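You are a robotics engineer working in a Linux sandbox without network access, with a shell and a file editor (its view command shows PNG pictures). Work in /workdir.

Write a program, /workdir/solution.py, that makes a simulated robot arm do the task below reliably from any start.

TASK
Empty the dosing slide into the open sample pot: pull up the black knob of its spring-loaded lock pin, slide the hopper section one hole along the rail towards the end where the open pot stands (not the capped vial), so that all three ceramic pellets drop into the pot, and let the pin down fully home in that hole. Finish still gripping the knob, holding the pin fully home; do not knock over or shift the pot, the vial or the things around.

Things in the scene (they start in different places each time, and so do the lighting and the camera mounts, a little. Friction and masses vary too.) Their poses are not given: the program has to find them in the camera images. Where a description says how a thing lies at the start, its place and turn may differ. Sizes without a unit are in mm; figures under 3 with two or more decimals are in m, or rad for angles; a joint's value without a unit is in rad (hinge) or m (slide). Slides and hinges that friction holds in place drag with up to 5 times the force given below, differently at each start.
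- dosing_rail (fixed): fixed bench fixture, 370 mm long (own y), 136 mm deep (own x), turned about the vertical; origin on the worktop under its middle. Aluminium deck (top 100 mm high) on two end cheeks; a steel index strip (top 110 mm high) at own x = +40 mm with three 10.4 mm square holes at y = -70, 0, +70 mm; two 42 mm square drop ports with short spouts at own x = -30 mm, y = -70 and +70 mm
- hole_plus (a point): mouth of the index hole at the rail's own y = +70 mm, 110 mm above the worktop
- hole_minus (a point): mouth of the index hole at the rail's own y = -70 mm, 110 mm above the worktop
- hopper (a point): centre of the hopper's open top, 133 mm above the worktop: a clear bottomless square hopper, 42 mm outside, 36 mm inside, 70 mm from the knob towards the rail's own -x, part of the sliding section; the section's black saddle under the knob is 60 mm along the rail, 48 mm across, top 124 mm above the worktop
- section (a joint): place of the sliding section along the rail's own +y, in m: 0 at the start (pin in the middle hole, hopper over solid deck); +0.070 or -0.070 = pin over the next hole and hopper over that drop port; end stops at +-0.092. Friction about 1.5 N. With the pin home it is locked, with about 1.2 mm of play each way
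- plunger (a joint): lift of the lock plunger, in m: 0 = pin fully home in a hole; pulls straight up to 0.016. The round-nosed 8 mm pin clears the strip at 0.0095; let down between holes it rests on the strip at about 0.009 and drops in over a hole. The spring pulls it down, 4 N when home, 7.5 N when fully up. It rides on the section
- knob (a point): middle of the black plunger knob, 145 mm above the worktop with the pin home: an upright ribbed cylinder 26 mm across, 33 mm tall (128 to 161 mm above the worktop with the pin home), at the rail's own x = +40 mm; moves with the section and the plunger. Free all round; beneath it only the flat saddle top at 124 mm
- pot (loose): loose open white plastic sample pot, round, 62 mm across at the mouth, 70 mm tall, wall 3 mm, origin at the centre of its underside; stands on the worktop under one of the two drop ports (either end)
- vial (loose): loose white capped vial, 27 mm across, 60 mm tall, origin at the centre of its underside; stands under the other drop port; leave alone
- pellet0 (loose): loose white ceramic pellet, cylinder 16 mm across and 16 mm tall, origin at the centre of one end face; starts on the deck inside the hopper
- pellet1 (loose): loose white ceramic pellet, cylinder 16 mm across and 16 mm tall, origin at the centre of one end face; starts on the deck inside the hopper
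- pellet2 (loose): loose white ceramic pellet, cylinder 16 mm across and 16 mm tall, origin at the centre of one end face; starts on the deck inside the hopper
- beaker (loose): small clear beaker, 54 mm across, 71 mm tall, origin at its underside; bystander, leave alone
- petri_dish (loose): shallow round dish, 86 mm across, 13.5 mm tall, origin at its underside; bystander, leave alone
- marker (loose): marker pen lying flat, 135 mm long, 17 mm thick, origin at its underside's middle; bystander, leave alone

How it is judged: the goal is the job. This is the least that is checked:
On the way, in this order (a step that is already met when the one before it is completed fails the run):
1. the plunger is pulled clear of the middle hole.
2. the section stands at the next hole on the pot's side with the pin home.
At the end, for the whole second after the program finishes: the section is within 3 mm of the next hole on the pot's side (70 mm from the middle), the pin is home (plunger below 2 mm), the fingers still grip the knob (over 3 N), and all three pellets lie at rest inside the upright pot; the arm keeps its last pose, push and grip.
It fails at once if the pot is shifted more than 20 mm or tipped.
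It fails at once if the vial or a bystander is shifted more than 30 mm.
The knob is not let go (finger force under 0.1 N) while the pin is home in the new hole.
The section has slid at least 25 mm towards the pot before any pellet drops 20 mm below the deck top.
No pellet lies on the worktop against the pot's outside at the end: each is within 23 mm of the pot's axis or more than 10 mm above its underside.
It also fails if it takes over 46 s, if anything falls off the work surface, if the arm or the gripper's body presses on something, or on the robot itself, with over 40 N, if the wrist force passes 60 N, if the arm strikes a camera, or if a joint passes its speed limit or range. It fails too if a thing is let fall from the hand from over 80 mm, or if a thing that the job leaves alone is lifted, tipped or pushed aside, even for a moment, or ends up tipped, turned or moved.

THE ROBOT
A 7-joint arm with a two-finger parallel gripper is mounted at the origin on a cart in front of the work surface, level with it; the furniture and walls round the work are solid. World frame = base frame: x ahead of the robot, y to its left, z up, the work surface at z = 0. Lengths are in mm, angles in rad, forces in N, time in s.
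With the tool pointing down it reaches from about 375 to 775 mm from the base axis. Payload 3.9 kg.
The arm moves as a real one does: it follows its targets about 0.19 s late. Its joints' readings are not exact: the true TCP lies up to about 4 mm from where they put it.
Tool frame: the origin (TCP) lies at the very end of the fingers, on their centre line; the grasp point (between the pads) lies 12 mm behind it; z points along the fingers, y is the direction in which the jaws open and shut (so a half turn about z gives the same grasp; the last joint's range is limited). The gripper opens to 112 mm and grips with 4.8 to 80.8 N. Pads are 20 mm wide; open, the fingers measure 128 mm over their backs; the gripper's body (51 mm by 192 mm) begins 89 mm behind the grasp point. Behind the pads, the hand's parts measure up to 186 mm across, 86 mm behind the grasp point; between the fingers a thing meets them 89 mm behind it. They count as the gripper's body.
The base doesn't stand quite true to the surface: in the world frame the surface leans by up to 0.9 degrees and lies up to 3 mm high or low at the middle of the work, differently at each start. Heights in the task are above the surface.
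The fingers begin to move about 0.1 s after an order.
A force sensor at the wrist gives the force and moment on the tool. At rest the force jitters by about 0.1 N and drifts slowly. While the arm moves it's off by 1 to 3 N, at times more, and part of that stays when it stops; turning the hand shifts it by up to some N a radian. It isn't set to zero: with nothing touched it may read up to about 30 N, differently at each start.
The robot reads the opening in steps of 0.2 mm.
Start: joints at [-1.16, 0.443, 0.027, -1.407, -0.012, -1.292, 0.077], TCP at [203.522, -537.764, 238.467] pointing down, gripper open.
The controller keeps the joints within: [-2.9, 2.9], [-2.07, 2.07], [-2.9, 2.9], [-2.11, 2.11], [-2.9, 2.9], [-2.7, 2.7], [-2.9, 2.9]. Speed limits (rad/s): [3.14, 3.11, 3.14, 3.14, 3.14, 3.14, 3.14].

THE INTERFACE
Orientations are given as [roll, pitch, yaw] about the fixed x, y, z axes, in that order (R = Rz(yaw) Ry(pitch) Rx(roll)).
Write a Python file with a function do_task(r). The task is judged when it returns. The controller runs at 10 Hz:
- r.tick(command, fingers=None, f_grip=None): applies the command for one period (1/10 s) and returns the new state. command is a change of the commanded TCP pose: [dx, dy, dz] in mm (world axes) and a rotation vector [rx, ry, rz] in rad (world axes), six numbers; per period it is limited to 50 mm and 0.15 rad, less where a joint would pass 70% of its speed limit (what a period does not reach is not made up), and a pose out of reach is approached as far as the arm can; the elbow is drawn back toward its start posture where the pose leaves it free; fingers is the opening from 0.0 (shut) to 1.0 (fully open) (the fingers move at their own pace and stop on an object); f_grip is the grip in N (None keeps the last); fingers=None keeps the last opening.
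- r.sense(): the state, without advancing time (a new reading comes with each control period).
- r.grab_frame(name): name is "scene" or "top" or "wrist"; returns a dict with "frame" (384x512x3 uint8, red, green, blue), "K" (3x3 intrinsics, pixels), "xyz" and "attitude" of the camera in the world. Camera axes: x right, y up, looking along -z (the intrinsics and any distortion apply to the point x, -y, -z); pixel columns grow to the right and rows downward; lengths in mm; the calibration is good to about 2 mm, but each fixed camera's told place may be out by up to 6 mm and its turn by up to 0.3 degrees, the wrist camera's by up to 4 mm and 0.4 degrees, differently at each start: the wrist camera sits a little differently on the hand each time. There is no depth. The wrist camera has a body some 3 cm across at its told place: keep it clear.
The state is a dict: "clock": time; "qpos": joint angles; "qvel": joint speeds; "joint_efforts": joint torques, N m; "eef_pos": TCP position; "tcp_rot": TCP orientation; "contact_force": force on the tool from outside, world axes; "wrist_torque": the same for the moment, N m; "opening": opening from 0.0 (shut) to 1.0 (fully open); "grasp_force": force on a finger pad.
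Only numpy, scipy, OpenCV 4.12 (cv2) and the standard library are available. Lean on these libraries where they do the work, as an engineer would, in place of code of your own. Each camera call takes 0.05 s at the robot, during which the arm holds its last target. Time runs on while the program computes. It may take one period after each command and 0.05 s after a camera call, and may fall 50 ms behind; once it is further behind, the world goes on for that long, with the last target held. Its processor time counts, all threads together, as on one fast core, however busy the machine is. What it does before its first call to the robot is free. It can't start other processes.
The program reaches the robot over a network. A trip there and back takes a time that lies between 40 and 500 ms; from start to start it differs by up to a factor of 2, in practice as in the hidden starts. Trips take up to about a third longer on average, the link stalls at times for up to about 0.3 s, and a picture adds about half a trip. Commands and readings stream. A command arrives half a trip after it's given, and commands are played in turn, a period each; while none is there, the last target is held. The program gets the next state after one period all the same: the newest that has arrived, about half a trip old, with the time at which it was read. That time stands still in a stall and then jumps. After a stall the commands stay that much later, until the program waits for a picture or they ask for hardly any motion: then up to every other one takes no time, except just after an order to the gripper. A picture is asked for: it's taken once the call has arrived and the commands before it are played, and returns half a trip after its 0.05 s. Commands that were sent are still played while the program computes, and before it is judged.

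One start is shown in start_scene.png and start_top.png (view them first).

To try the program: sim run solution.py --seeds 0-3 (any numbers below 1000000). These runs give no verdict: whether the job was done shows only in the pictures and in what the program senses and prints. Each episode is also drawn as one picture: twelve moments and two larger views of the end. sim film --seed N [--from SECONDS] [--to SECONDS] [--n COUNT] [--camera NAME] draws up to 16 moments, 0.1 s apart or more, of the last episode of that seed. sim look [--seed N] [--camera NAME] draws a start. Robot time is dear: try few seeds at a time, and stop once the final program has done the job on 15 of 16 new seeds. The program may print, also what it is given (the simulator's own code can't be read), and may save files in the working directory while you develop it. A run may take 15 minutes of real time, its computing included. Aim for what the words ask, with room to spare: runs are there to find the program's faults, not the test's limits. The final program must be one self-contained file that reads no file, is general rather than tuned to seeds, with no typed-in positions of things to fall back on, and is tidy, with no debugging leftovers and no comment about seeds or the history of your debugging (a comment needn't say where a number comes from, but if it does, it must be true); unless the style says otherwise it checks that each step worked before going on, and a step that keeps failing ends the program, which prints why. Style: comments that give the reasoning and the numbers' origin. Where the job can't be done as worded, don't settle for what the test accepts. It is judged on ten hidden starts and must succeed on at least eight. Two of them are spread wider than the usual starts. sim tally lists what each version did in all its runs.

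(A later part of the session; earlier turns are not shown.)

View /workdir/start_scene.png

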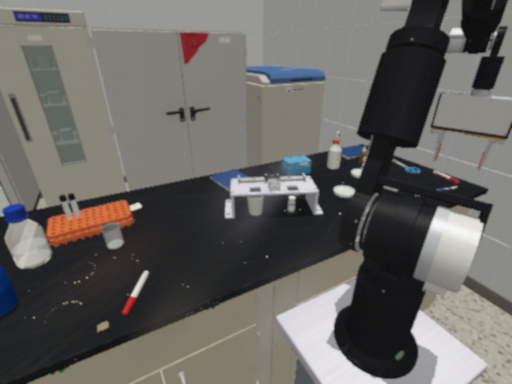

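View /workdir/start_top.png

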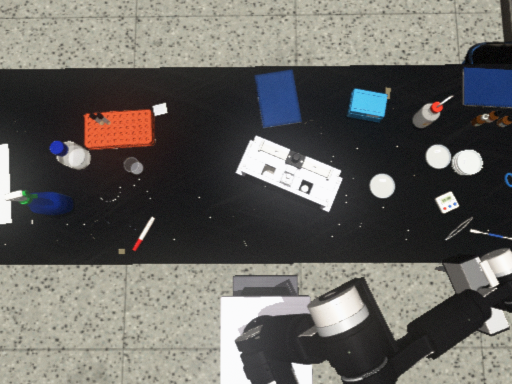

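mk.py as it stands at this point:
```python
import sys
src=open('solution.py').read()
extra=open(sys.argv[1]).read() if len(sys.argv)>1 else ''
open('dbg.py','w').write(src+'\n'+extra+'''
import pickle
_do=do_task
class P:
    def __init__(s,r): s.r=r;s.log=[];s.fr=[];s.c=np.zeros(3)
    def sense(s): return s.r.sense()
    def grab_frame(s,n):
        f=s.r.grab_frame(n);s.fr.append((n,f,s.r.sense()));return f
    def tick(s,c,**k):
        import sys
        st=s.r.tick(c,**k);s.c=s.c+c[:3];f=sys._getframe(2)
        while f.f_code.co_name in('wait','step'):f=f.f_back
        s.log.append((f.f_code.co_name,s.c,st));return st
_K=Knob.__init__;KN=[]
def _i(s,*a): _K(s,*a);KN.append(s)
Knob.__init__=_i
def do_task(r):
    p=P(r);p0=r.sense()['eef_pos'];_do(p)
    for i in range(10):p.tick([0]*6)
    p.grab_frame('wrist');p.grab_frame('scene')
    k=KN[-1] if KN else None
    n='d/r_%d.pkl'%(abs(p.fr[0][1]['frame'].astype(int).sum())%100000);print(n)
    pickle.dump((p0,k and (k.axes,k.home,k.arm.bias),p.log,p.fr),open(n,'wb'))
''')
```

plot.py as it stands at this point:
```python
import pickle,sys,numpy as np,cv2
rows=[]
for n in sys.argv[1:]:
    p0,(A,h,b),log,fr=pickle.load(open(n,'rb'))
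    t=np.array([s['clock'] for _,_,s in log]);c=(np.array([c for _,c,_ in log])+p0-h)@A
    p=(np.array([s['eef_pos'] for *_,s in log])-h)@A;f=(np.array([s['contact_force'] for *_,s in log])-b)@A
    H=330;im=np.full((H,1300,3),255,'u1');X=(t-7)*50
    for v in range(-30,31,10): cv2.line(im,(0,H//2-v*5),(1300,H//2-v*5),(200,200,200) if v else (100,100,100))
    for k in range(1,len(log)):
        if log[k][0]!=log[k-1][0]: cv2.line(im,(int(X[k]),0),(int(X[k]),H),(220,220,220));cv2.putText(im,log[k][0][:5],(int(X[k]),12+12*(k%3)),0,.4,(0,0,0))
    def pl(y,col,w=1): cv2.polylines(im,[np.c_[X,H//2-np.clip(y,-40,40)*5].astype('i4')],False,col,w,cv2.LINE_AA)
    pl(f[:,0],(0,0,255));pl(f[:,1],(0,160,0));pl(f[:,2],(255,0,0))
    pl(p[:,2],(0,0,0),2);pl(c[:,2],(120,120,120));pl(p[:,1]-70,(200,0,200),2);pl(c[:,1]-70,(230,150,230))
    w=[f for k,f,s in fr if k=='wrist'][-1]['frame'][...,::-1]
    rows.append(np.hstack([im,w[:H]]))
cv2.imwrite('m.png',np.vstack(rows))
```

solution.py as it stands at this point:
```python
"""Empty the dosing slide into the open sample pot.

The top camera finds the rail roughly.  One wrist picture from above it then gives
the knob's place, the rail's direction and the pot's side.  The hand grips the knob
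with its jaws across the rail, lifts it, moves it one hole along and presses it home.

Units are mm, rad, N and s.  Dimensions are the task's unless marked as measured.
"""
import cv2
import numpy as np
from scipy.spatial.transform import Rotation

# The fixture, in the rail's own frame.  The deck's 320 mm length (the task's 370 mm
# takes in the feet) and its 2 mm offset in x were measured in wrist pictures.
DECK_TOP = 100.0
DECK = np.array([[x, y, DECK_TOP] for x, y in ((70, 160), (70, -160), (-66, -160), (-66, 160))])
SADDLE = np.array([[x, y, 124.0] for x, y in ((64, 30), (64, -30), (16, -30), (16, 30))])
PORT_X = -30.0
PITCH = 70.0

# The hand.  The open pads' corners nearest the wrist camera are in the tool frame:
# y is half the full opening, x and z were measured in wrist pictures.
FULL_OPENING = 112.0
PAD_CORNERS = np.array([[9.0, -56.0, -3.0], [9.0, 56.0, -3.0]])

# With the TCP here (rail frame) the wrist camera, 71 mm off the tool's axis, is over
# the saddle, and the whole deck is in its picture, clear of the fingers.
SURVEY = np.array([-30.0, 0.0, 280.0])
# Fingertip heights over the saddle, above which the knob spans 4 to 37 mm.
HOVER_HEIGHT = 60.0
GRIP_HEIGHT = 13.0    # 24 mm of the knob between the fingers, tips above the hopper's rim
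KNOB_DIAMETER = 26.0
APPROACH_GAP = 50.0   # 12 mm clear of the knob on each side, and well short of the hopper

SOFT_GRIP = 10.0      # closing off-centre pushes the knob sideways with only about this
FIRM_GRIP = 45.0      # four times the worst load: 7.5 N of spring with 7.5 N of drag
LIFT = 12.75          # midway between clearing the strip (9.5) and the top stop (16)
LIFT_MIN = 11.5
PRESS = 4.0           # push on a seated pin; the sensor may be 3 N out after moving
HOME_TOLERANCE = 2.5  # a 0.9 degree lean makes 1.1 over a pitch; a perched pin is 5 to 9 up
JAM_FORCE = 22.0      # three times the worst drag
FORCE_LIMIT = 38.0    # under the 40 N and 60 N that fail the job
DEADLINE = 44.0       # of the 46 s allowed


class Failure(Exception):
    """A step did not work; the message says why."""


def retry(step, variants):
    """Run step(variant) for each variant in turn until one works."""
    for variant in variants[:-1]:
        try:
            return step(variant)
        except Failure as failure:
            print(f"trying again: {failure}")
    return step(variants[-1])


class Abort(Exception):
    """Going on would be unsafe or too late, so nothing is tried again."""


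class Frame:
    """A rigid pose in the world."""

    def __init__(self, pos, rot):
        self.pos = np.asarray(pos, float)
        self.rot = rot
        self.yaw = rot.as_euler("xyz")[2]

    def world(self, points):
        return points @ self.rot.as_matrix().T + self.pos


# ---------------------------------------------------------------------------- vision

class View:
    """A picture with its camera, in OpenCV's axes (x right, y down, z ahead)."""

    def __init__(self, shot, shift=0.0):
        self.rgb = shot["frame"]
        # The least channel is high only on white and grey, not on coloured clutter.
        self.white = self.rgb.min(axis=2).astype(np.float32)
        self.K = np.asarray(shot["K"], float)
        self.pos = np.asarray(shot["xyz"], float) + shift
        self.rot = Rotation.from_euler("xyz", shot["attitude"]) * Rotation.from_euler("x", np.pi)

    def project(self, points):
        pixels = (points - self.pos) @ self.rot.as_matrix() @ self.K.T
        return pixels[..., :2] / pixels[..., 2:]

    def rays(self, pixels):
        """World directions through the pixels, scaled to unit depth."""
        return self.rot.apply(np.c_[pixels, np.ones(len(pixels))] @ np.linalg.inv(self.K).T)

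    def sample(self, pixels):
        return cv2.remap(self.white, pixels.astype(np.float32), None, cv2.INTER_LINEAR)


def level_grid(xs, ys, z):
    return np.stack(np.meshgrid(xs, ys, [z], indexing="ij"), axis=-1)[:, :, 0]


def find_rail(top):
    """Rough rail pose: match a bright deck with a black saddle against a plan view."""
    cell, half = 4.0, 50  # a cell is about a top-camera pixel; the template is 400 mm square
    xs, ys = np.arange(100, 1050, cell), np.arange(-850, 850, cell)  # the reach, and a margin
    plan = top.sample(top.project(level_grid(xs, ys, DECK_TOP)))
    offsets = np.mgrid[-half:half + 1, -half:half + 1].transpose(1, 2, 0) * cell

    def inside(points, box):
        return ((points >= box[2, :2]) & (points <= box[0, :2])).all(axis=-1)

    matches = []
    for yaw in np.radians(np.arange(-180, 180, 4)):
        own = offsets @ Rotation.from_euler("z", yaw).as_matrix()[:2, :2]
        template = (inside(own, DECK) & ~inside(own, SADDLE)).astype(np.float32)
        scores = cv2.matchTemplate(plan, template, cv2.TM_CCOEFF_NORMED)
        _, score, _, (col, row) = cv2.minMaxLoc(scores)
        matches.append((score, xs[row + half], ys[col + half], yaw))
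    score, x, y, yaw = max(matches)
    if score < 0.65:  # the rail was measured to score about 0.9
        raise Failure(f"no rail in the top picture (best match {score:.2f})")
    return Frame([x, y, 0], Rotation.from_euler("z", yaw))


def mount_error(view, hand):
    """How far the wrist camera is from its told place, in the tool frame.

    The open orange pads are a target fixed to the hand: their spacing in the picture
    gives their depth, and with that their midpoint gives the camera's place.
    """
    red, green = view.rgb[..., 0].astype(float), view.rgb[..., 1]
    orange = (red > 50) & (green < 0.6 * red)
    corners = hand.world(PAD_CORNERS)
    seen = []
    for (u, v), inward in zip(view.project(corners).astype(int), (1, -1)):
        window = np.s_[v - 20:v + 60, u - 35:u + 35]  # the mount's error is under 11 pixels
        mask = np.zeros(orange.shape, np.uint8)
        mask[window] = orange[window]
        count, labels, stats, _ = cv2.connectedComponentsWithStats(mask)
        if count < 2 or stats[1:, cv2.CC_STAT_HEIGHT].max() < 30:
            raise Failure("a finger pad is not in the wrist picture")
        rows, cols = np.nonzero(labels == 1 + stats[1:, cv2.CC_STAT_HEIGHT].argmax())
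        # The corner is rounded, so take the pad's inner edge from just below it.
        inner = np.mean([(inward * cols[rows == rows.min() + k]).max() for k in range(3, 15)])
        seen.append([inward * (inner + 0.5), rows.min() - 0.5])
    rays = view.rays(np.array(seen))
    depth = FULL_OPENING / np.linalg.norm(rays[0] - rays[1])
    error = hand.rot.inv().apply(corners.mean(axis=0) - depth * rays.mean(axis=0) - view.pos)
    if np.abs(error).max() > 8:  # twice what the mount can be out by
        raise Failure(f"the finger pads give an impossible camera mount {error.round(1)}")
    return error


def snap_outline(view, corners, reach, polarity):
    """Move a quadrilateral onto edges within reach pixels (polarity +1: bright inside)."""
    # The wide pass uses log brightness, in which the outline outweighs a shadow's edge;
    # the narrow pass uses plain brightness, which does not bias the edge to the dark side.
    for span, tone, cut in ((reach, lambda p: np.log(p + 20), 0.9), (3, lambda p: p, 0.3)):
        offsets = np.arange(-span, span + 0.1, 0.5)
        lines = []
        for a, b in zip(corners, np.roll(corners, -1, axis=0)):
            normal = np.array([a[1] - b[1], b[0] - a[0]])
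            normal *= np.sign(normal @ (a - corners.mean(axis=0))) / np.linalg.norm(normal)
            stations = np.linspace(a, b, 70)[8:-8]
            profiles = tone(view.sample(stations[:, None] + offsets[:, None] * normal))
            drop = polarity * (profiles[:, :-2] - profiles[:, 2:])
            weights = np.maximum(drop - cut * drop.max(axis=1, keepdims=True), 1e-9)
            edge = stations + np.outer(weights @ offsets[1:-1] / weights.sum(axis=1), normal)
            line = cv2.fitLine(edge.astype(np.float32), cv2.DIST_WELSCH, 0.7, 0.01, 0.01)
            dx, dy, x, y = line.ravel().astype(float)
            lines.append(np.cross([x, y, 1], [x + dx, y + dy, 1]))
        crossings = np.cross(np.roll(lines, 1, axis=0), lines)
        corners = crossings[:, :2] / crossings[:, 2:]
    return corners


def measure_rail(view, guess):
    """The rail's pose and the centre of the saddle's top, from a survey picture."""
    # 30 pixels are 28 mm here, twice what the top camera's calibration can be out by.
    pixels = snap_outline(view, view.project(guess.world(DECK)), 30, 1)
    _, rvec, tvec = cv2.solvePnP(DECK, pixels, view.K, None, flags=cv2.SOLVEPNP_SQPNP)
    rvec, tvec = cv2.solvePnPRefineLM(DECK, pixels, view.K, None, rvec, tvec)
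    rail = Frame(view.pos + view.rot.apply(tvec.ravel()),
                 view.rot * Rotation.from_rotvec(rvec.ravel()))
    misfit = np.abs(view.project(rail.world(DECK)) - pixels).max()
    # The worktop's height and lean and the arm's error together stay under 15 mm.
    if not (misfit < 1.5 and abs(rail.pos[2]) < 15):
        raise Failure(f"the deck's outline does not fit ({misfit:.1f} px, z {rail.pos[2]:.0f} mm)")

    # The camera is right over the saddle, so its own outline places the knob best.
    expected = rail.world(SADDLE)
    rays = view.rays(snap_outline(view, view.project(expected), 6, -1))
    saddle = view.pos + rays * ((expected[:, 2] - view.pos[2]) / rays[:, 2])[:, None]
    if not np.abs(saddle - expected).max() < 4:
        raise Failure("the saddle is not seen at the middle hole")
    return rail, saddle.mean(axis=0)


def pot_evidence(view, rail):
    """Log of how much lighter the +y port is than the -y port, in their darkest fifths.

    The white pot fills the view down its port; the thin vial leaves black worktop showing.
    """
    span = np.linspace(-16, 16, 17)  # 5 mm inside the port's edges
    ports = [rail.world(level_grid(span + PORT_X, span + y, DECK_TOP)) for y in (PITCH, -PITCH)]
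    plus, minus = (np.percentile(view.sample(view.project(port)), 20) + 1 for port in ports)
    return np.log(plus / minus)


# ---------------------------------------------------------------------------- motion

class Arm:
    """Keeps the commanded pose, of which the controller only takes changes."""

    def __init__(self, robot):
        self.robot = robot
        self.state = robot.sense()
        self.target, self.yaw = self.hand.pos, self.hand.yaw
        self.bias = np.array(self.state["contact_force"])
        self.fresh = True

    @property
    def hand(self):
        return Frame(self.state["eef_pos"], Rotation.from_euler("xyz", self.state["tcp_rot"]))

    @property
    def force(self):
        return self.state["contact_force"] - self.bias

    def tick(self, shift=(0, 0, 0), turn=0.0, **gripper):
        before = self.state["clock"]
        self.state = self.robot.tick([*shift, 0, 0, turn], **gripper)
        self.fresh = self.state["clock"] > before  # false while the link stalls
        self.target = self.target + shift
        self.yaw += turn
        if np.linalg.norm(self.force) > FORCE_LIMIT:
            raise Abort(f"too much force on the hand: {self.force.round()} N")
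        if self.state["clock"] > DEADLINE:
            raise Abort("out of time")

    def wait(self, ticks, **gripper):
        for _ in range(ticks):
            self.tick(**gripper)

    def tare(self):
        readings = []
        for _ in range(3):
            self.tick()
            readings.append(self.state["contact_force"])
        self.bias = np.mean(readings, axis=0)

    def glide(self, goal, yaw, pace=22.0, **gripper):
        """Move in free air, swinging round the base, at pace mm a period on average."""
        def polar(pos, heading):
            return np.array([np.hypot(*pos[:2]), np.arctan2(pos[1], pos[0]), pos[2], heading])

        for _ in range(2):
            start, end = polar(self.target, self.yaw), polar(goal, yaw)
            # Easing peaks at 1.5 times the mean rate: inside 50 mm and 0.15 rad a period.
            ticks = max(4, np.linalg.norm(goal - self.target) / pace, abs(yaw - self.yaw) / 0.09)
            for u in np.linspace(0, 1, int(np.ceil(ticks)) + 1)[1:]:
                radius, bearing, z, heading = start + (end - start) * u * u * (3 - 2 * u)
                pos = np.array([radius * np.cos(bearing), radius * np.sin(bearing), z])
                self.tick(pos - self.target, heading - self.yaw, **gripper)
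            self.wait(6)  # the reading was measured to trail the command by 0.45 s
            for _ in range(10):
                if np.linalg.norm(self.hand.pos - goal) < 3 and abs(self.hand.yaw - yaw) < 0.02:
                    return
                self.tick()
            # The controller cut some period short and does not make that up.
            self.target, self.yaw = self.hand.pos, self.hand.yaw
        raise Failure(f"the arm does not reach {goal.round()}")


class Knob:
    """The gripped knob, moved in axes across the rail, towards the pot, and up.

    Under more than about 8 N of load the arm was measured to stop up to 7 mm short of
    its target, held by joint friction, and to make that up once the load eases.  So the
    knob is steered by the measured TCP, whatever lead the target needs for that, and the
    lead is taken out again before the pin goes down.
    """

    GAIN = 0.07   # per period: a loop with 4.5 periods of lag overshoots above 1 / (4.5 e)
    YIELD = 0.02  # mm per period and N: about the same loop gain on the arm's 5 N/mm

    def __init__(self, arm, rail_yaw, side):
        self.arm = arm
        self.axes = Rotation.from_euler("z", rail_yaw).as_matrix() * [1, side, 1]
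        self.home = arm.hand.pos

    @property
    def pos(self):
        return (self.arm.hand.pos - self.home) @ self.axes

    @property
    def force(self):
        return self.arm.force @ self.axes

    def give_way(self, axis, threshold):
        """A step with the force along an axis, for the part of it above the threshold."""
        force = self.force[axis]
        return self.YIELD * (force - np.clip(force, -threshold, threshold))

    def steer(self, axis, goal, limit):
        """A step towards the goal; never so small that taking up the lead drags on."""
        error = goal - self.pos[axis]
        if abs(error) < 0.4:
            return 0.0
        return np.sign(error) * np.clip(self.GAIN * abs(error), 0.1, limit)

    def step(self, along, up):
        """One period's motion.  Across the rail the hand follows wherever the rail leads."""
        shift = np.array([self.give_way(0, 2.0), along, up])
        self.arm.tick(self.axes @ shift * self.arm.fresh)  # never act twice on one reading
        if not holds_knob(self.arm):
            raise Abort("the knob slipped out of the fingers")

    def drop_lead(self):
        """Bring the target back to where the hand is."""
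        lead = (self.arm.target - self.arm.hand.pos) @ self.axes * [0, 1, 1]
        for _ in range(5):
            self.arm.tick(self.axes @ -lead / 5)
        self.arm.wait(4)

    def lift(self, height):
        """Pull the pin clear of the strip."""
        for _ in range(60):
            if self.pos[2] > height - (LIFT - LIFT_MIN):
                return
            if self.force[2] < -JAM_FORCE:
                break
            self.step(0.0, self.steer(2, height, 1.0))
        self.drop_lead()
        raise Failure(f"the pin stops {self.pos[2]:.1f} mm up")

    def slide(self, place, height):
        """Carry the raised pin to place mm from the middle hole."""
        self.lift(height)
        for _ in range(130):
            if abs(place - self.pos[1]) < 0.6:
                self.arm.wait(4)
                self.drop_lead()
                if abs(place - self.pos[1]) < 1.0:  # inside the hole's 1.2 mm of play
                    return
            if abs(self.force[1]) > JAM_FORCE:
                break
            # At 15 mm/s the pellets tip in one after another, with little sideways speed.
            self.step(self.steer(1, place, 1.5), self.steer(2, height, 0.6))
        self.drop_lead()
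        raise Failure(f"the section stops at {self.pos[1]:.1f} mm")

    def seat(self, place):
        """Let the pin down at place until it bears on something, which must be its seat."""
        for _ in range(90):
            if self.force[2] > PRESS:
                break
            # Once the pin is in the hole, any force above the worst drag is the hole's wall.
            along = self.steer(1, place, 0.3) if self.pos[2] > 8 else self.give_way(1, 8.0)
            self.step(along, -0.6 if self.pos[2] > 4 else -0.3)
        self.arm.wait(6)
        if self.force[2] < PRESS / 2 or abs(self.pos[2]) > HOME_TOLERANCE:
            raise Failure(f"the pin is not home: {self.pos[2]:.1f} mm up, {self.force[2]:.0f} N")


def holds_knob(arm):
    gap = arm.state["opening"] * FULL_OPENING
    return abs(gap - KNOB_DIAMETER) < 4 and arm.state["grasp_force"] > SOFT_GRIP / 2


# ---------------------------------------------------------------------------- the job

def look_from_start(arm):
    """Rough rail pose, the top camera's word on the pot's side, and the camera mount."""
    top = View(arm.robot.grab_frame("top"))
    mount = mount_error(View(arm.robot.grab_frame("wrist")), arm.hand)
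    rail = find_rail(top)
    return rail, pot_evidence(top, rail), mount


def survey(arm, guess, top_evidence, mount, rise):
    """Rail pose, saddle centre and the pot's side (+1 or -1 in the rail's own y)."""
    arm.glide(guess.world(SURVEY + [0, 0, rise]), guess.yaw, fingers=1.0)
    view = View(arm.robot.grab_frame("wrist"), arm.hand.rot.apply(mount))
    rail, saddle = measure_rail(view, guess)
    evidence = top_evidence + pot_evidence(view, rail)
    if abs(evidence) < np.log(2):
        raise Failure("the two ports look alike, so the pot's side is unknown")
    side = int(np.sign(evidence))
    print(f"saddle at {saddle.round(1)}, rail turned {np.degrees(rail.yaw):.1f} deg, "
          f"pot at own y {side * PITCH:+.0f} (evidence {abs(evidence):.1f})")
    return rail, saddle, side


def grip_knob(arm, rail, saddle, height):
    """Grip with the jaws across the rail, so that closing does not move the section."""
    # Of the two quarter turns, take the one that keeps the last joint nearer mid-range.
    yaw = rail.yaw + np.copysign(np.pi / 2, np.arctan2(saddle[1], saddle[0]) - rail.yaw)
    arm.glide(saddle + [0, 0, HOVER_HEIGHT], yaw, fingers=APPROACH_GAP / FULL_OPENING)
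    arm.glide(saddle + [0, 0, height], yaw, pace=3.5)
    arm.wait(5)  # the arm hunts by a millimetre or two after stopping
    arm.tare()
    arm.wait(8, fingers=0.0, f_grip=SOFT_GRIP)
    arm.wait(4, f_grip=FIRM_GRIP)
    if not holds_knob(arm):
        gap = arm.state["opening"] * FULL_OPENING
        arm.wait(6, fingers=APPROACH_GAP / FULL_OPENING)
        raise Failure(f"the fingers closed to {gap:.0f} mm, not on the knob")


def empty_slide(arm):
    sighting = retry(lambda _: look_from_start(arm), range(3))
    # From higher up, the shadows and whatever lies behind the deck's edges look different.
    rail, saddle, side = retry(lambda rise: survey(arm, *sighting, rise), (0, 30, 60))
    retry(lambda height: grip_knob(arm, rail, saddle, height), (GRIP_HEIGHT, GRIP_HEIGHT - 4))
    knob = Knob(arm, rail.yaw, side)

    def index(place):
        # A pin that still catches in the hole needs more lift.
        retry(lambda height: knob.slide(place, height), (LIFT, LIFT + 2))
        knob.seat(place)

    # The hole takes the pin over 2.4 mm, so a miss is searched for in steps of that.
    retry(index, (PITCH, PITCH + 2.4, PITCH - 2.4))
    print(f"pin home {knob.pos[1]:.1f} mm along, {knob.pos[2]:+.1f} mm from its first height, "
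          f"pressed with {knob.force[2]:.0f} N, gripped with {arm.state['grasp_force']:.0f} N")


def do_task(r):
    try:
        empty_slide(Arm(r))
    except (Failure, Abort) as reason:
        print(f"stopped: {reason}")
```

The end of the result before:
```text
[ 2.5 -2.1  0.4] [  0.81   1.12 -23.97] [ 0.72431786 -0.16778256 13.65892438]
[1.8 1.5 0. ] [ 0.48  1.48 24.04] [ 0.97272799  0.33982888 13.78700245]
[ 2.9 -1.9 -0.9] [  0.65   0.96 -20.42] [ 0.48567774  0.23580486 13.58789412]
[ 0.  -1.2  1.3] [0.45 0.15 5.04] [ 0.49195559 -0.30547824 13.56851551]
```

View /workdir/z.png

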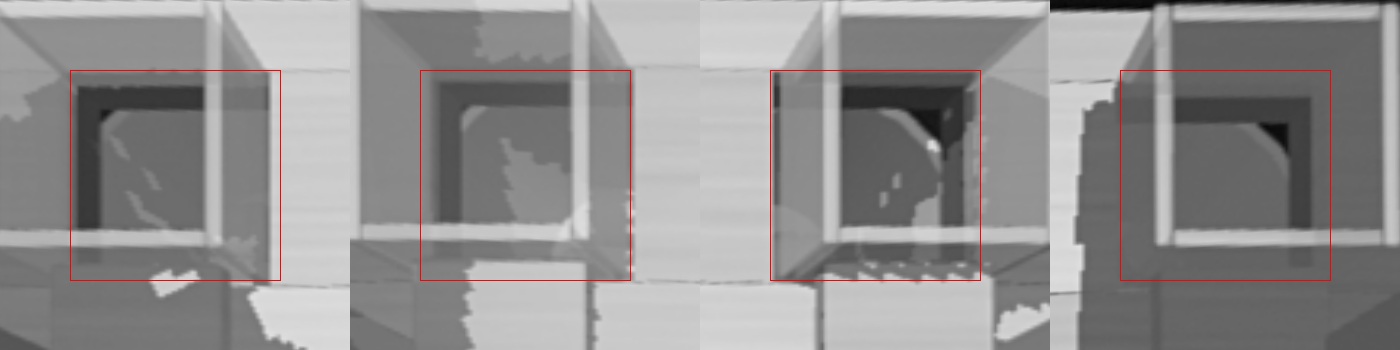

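```bash
cd /workdir; python3 - <<'E'
s=open('solution.py').read()
def rep(a,b):
    global s
    assert s.count(a)==1,a
    s=s.replace(a,b)
rep('''PORT_X = -30.0
''','''PORT_X = -30.0
PORT_HALF = 21.0
''')
rep('''LIFT = 12.75          # midway between clearing the strip (9.5) and the top stop (16)
LIFT_MIN = 11.5
''','''LIFT = 12.0           # the pin clears at 9.5 and stops at 16; the arm tends to overshoot
''')
rep('''def retry(step, variants):''','''class Abort(Exception):
    """Going on would be unsafe or too late, so nothing is tried again."""


def retry(step, variants):''')
rep('''    return step(variants[-1])


class Abort(Exception):
    """Going on would be unsafe or too late, so nothing is tried again."""
''','''    return step(variants[-1])
''')
rep('''    return np.log(plus / minus)
''','''    return np.log(plus / minus)


def spout_in_view(view, rail, side):
    """The share of the spout's far walls that shows through the hopper (the worse wall).

    White pellets cannot be told from the white pot behind them, but pellets wedged from
    wall to wall would hide part of the dark band that these two walls make.
    """
    port = np.array([PORT_X, side * PITCH, DECK_TOP])
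    away = np.sign(port - rail.rot.inv().apply(view.pos - rail.pos))
    inset = np.arange(-7, 11, 0.5)  # the band was measured 3 to 8 mm in from the port's edge
    along = np.arange(-3, 13.0)     # the stretch that the hopper's near rim does not cover
    grid = level_grid(PORT_HALF - inset, along, 0.0)
    shares = []
    for wall in (grid, grid[..., [1, 0, 2]]):
        tones = view.sample(view.project(rail.world(port + wall * away)))
        contrast = tones[inset > 0].min(axis=0) / np.median(tones[inset < 0], axis=0)
        shares.append(np.mean(contrast < 0.87))  # measured: 0.75 or less on a bare wall
    return min(shares)
''')
rep('''    def wait(self, ticks, **gripper):''','''    def look(self, mount):
        return View(self.robot.grab_frame("wrist"), self.hand.rot.apply(mount))

    def wait(self, ticks, **gripper):''')
rep('''    view = View(arm.robot.grab_frame("wrist"), arm.hand.rot.apply(mount))
''','''    view = arm.look(mount)
''')
rep('''mount_error(View(arm.robot.grab_frame("wrist")), arm.hand)''','''mount_error(arm.look(np.zeros(3)), arm.hand)''')
rep('''    def __init__(self, arm, rail_yaw, side):''','''    def __init__(self, arm, home, rail_yaw, side):''')
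rep('''        self.home = arm.hand.pos
''','''        self.home = home
''')
rep('''    def drop_lead(self):
        """Bring the target back to where the hand is."""
        lead = (self.arm.target - self.arm.hand.pos) @ self.axes * [0, 1, 1]
        for _ in range(5):
            self.arm.tick(self.axes @ -lead / 5)
''','''    def drop_lead(self, axis):
        """Bring the target back to where the hand is along an axis."""
        direction = self.axes[:, axis]
        lead = (self.arm.target - self.arm.hand.pos) @ direction
        for _ in range(4):
            self.arm.tick(-direction * lead / 4)
''')
rep('''height - (LIFT - LIFT_MIN):''','''height - 1.2:''')
rep('''        self.drop_lead()
        raise Failure(f"the pin stops''','''        self.drop_lead(2)
        raise Failure(f"the pin stops''')
rep('''    def slide(self, place, height):
        """Carry the raised pin to place mm from the middle hole."""
        self.lift(height)
''','''    def carry(self, place):
        """Move the raised pin to place mm from the middle hole; if it catches, lift more."""
        retry(lambda height: self.slide(place, height), (LIFT, LIFT + 2.5))

    def slide(self, place, height):
        self.lift(height)
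''')
rep('''                self.drop_lead()
''','''                self.drop_lead(1)
''')
rep('''        self.drop_lead()
        raise Failure(f"the section''','''        self.drop_lead(1)
        raise Failure(f"the section''')
rep('''        """Let the pin down at place until it bears on something, which must be its seat."""
''','''        """Let the pin down at place until it bears on something, which must be its seat."""
        if self.pos[2] < LIFT - 2 or abs(place - self.pos[1]) > 1.2:
            self.carry(place)
''')
rep('''    """Grip with the jaws across the rail, so that closing does not move the section."""
''','''    """Grip the knob and return the TCP's place with the pin home.

    The jaws close across the rail, so that they do not move the section in its play.
    """
''')
rep('''    arm.wait(8, fingers=0.0, f_grip=SOFT_GRIP)
    arm.wait(4, f_grip=FIRM_GRIP)
''','''    held = []
    for grip in [SOFT_GRIP] * 8 + [FIRM_GRIP] * 4:
        arm.tick(fingers=0.0, f_grip=grip)
        if holds_knob(arm):
            held.append(arm.hand.pos)
''')
rep('''not on the knob")
''','''not on the knob")
    # The hunting can raise the gripped knob but not lower it, so the lowest place is home.
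    return min(held, key=lambda pos: pos[2])


def tip_pellets(knob, rail, side, mount):
    """Bring the hopper over the pot's port and say whether it is seen to be empty."""
    def empty():
        return spout_in_view(knob.arm.look(mount), rail, side) > 0.7

    knob.carry(PITCH)
    if empty():
        return True
    print("the hopper does not look empty: working it to and fro")
    knob.carry(PITCH + 6)  # 3 mm past where the deck's edge comes under the hopper
    knob.carry(PITCH)
    return empty()
''')
a=s.index("def empty_slide");b=s.index("def do_task")
s=s[:a]+'''def empty_slide(arm):
    guess, top_evidence, mount = retry(lambda _: look_from_start(arm), range(3))
    # From higher up, the shadows and whatever lies behind the deck's edges look different.
    rail, saddle, side = retry(lambda rise: survey(arm, guess, top_evidence, mount, rise),
                               (0, 30, 60))
    home = retry(lambda height: grip_knob(arm, rail, saddle, height),
                 (GRIP_HEIGHT, GRIP_HEIGHT - 4))
    knob = Knob(arm, home, rail.yaw, side)
    emptied = tip_pellets(knob, rail, side, mount)
    # The slide is locked again even if a pellet stayed.  The hole takes the pin over
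    # 2.4 mm, so a miss is searched for in steps of that.
    retry(knob.seat, (PITCH, PITCH + 2.4, PITCH - 2.4))
    print(f"pin home {knob.pos[1]:.1f} mm along, {knob.pos[2]:+.1f} mm from its first height, "
          f"pressed with {knob.force[2]:.0f} N, gripped with {arm.state['grasp_force']:.0f} N")
    if not emptied:
        raise Failure("the hopper still did not look empty")
    print("done: the hopper is empty and the pin is held home")


'''+s[b:]
open('solution.py','w').write(s)
E
cat > x1.py <<'E'
_s=spout_in_view
def spout_in_view(v,r,s):
    x=_s(v,r,s);print('spout',x);return x
E
python3 mk.py x1.py; sim run dbg.py --seeds 4-9 | tee o.txt; python3 plot.py $(grep -o 'd/r_.*pkl' o.txt)
```

View /workdir/m.png

```text
seed 4: ran (27.27 s, 0.17 s of it while the program computed)
  peaks (forces smoothed over 0.04 s; joint_speed as a share of its limit): {'wrist_N': 12.92, 'joint_speed': 0.39}
  printed:
    saddle at [589.  -75.6 129.3], rail turned -20.6 deg, pot at own y +70 (evidence 2.1)
    spout 1.0
    pin home 69.4 mm along, -0.3 mm from its first height, pressed with 9 N, gripped with 45 N
    done: the hopper is empty and the pin is held home
    d/r_43632.pkl
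seed 5: ran (28.17 s, 0.17 s of it while the program computed)
  peaks (forces smoothed over 0.04 s; joint_speed as a share of its limit): {'wrist_N': 12.3, 'joint_speed': 0.41}
  printed:
    saddle at [541.6 141.7 127.4], rail turned -10.4 deg, pot at own y -70 (evidence 3.4)
    spout 1.0
    pin home 69.5 mm along, -1.0 mm from its first height, pressed with 9 N, gripped with 45 N
    done: the hopper is empty and the pin is held home
    d/r_81116.pkl
seed 6: ran (28.67 s, 0.17 s of it while the program computed)
  peaks (forces smoothed over 0.04 s; joint_speed as a share of its limit): {'wrist_N': 11.81, 'joint_speed': 0.41}
  printed:
    saddle at [573.1  74.4 128.7], rail turned -5.6 deg, pot at own y -70 (evidence 2.5)
    spout 1.0
    pin home 69.0 mm along, -0.2 mm from its first height, pressed with 11 N, gripped with 45 N
    done: the hopper is empty and the pin is held home
    d/r_38184.pkl
seed 7: ran (28.77 s, 0.17 s of it while the program computed)
  peaks (forces smoothed over 0.04 s; joint_speed as a share of its limit): {'wrist_N': 9.54, 'joint_speed': 0.39}
  printed:
    saddle at [646.9   5.2 128.6], rail turned -13.2 deg, pot at own y -70 (evidence 4.1)
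    spout 1.0
    pin home 70.7 mm along, -1.0 mm from its first height, pressed with 10 N, gripped with 45 N
    done: the hopper is empty and the pin is held home
    d/r_87841.pkl
seed 8: ran (29.32 s, 0.17 s of it while the program computed)
  peaks (forces smoothed over 0.04 s; joint_speed as a share of its limit): {'wrist_N': 10.67, 'joint_speed': 0.38}
  printed:
    saddle at [597.2 218.1 125.9], rail turned 15.5 deg, pot at own y +70 (evidence 3.2)
    spout 1.0
    pin home 69.7 mm along, -0.0 mm from its first height, pressed with 10 N, gripped with 45 N
    done: the hopper is empty and the pin is held home
    d/r_56186.pkl
seed 9: ran (27.52 s, 0.17 s of it while the program computed)
  peaks (forces smoothed over 0.04 s; joint_speed as a share of its limit): {'wrist_N': 14.27, 'joint_speed': 0.41}
  printed:
    saddle at [ 517.9 -142.9  126.6], rail turned 15.1 deg, pot at own y +70 (evidence 2.0)
    spout 1.0
    pin home 69.3 mm along, -0.2 mm from its first height, pressed with 13 N, gripped with 45 N
    done: the hopper is empty and the pin is held home
    d/r_45944.pkl
seed 4 drawn, picture: /workdir/pics/film_14_4.png
seed 5 drawn, picture: /workdir/pics/film_14_5.png
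seed 6 drawn, picture: /workdir/pics/film_14_6.png
seed 7 drawn, picture: /workdir/pics/film_14_7.png
seed 8 drawn, picture: /workdir/pics/film_14_8.png
seed 9 drawn, picture: /workdir/pics/film_14_9.png
6 run
```

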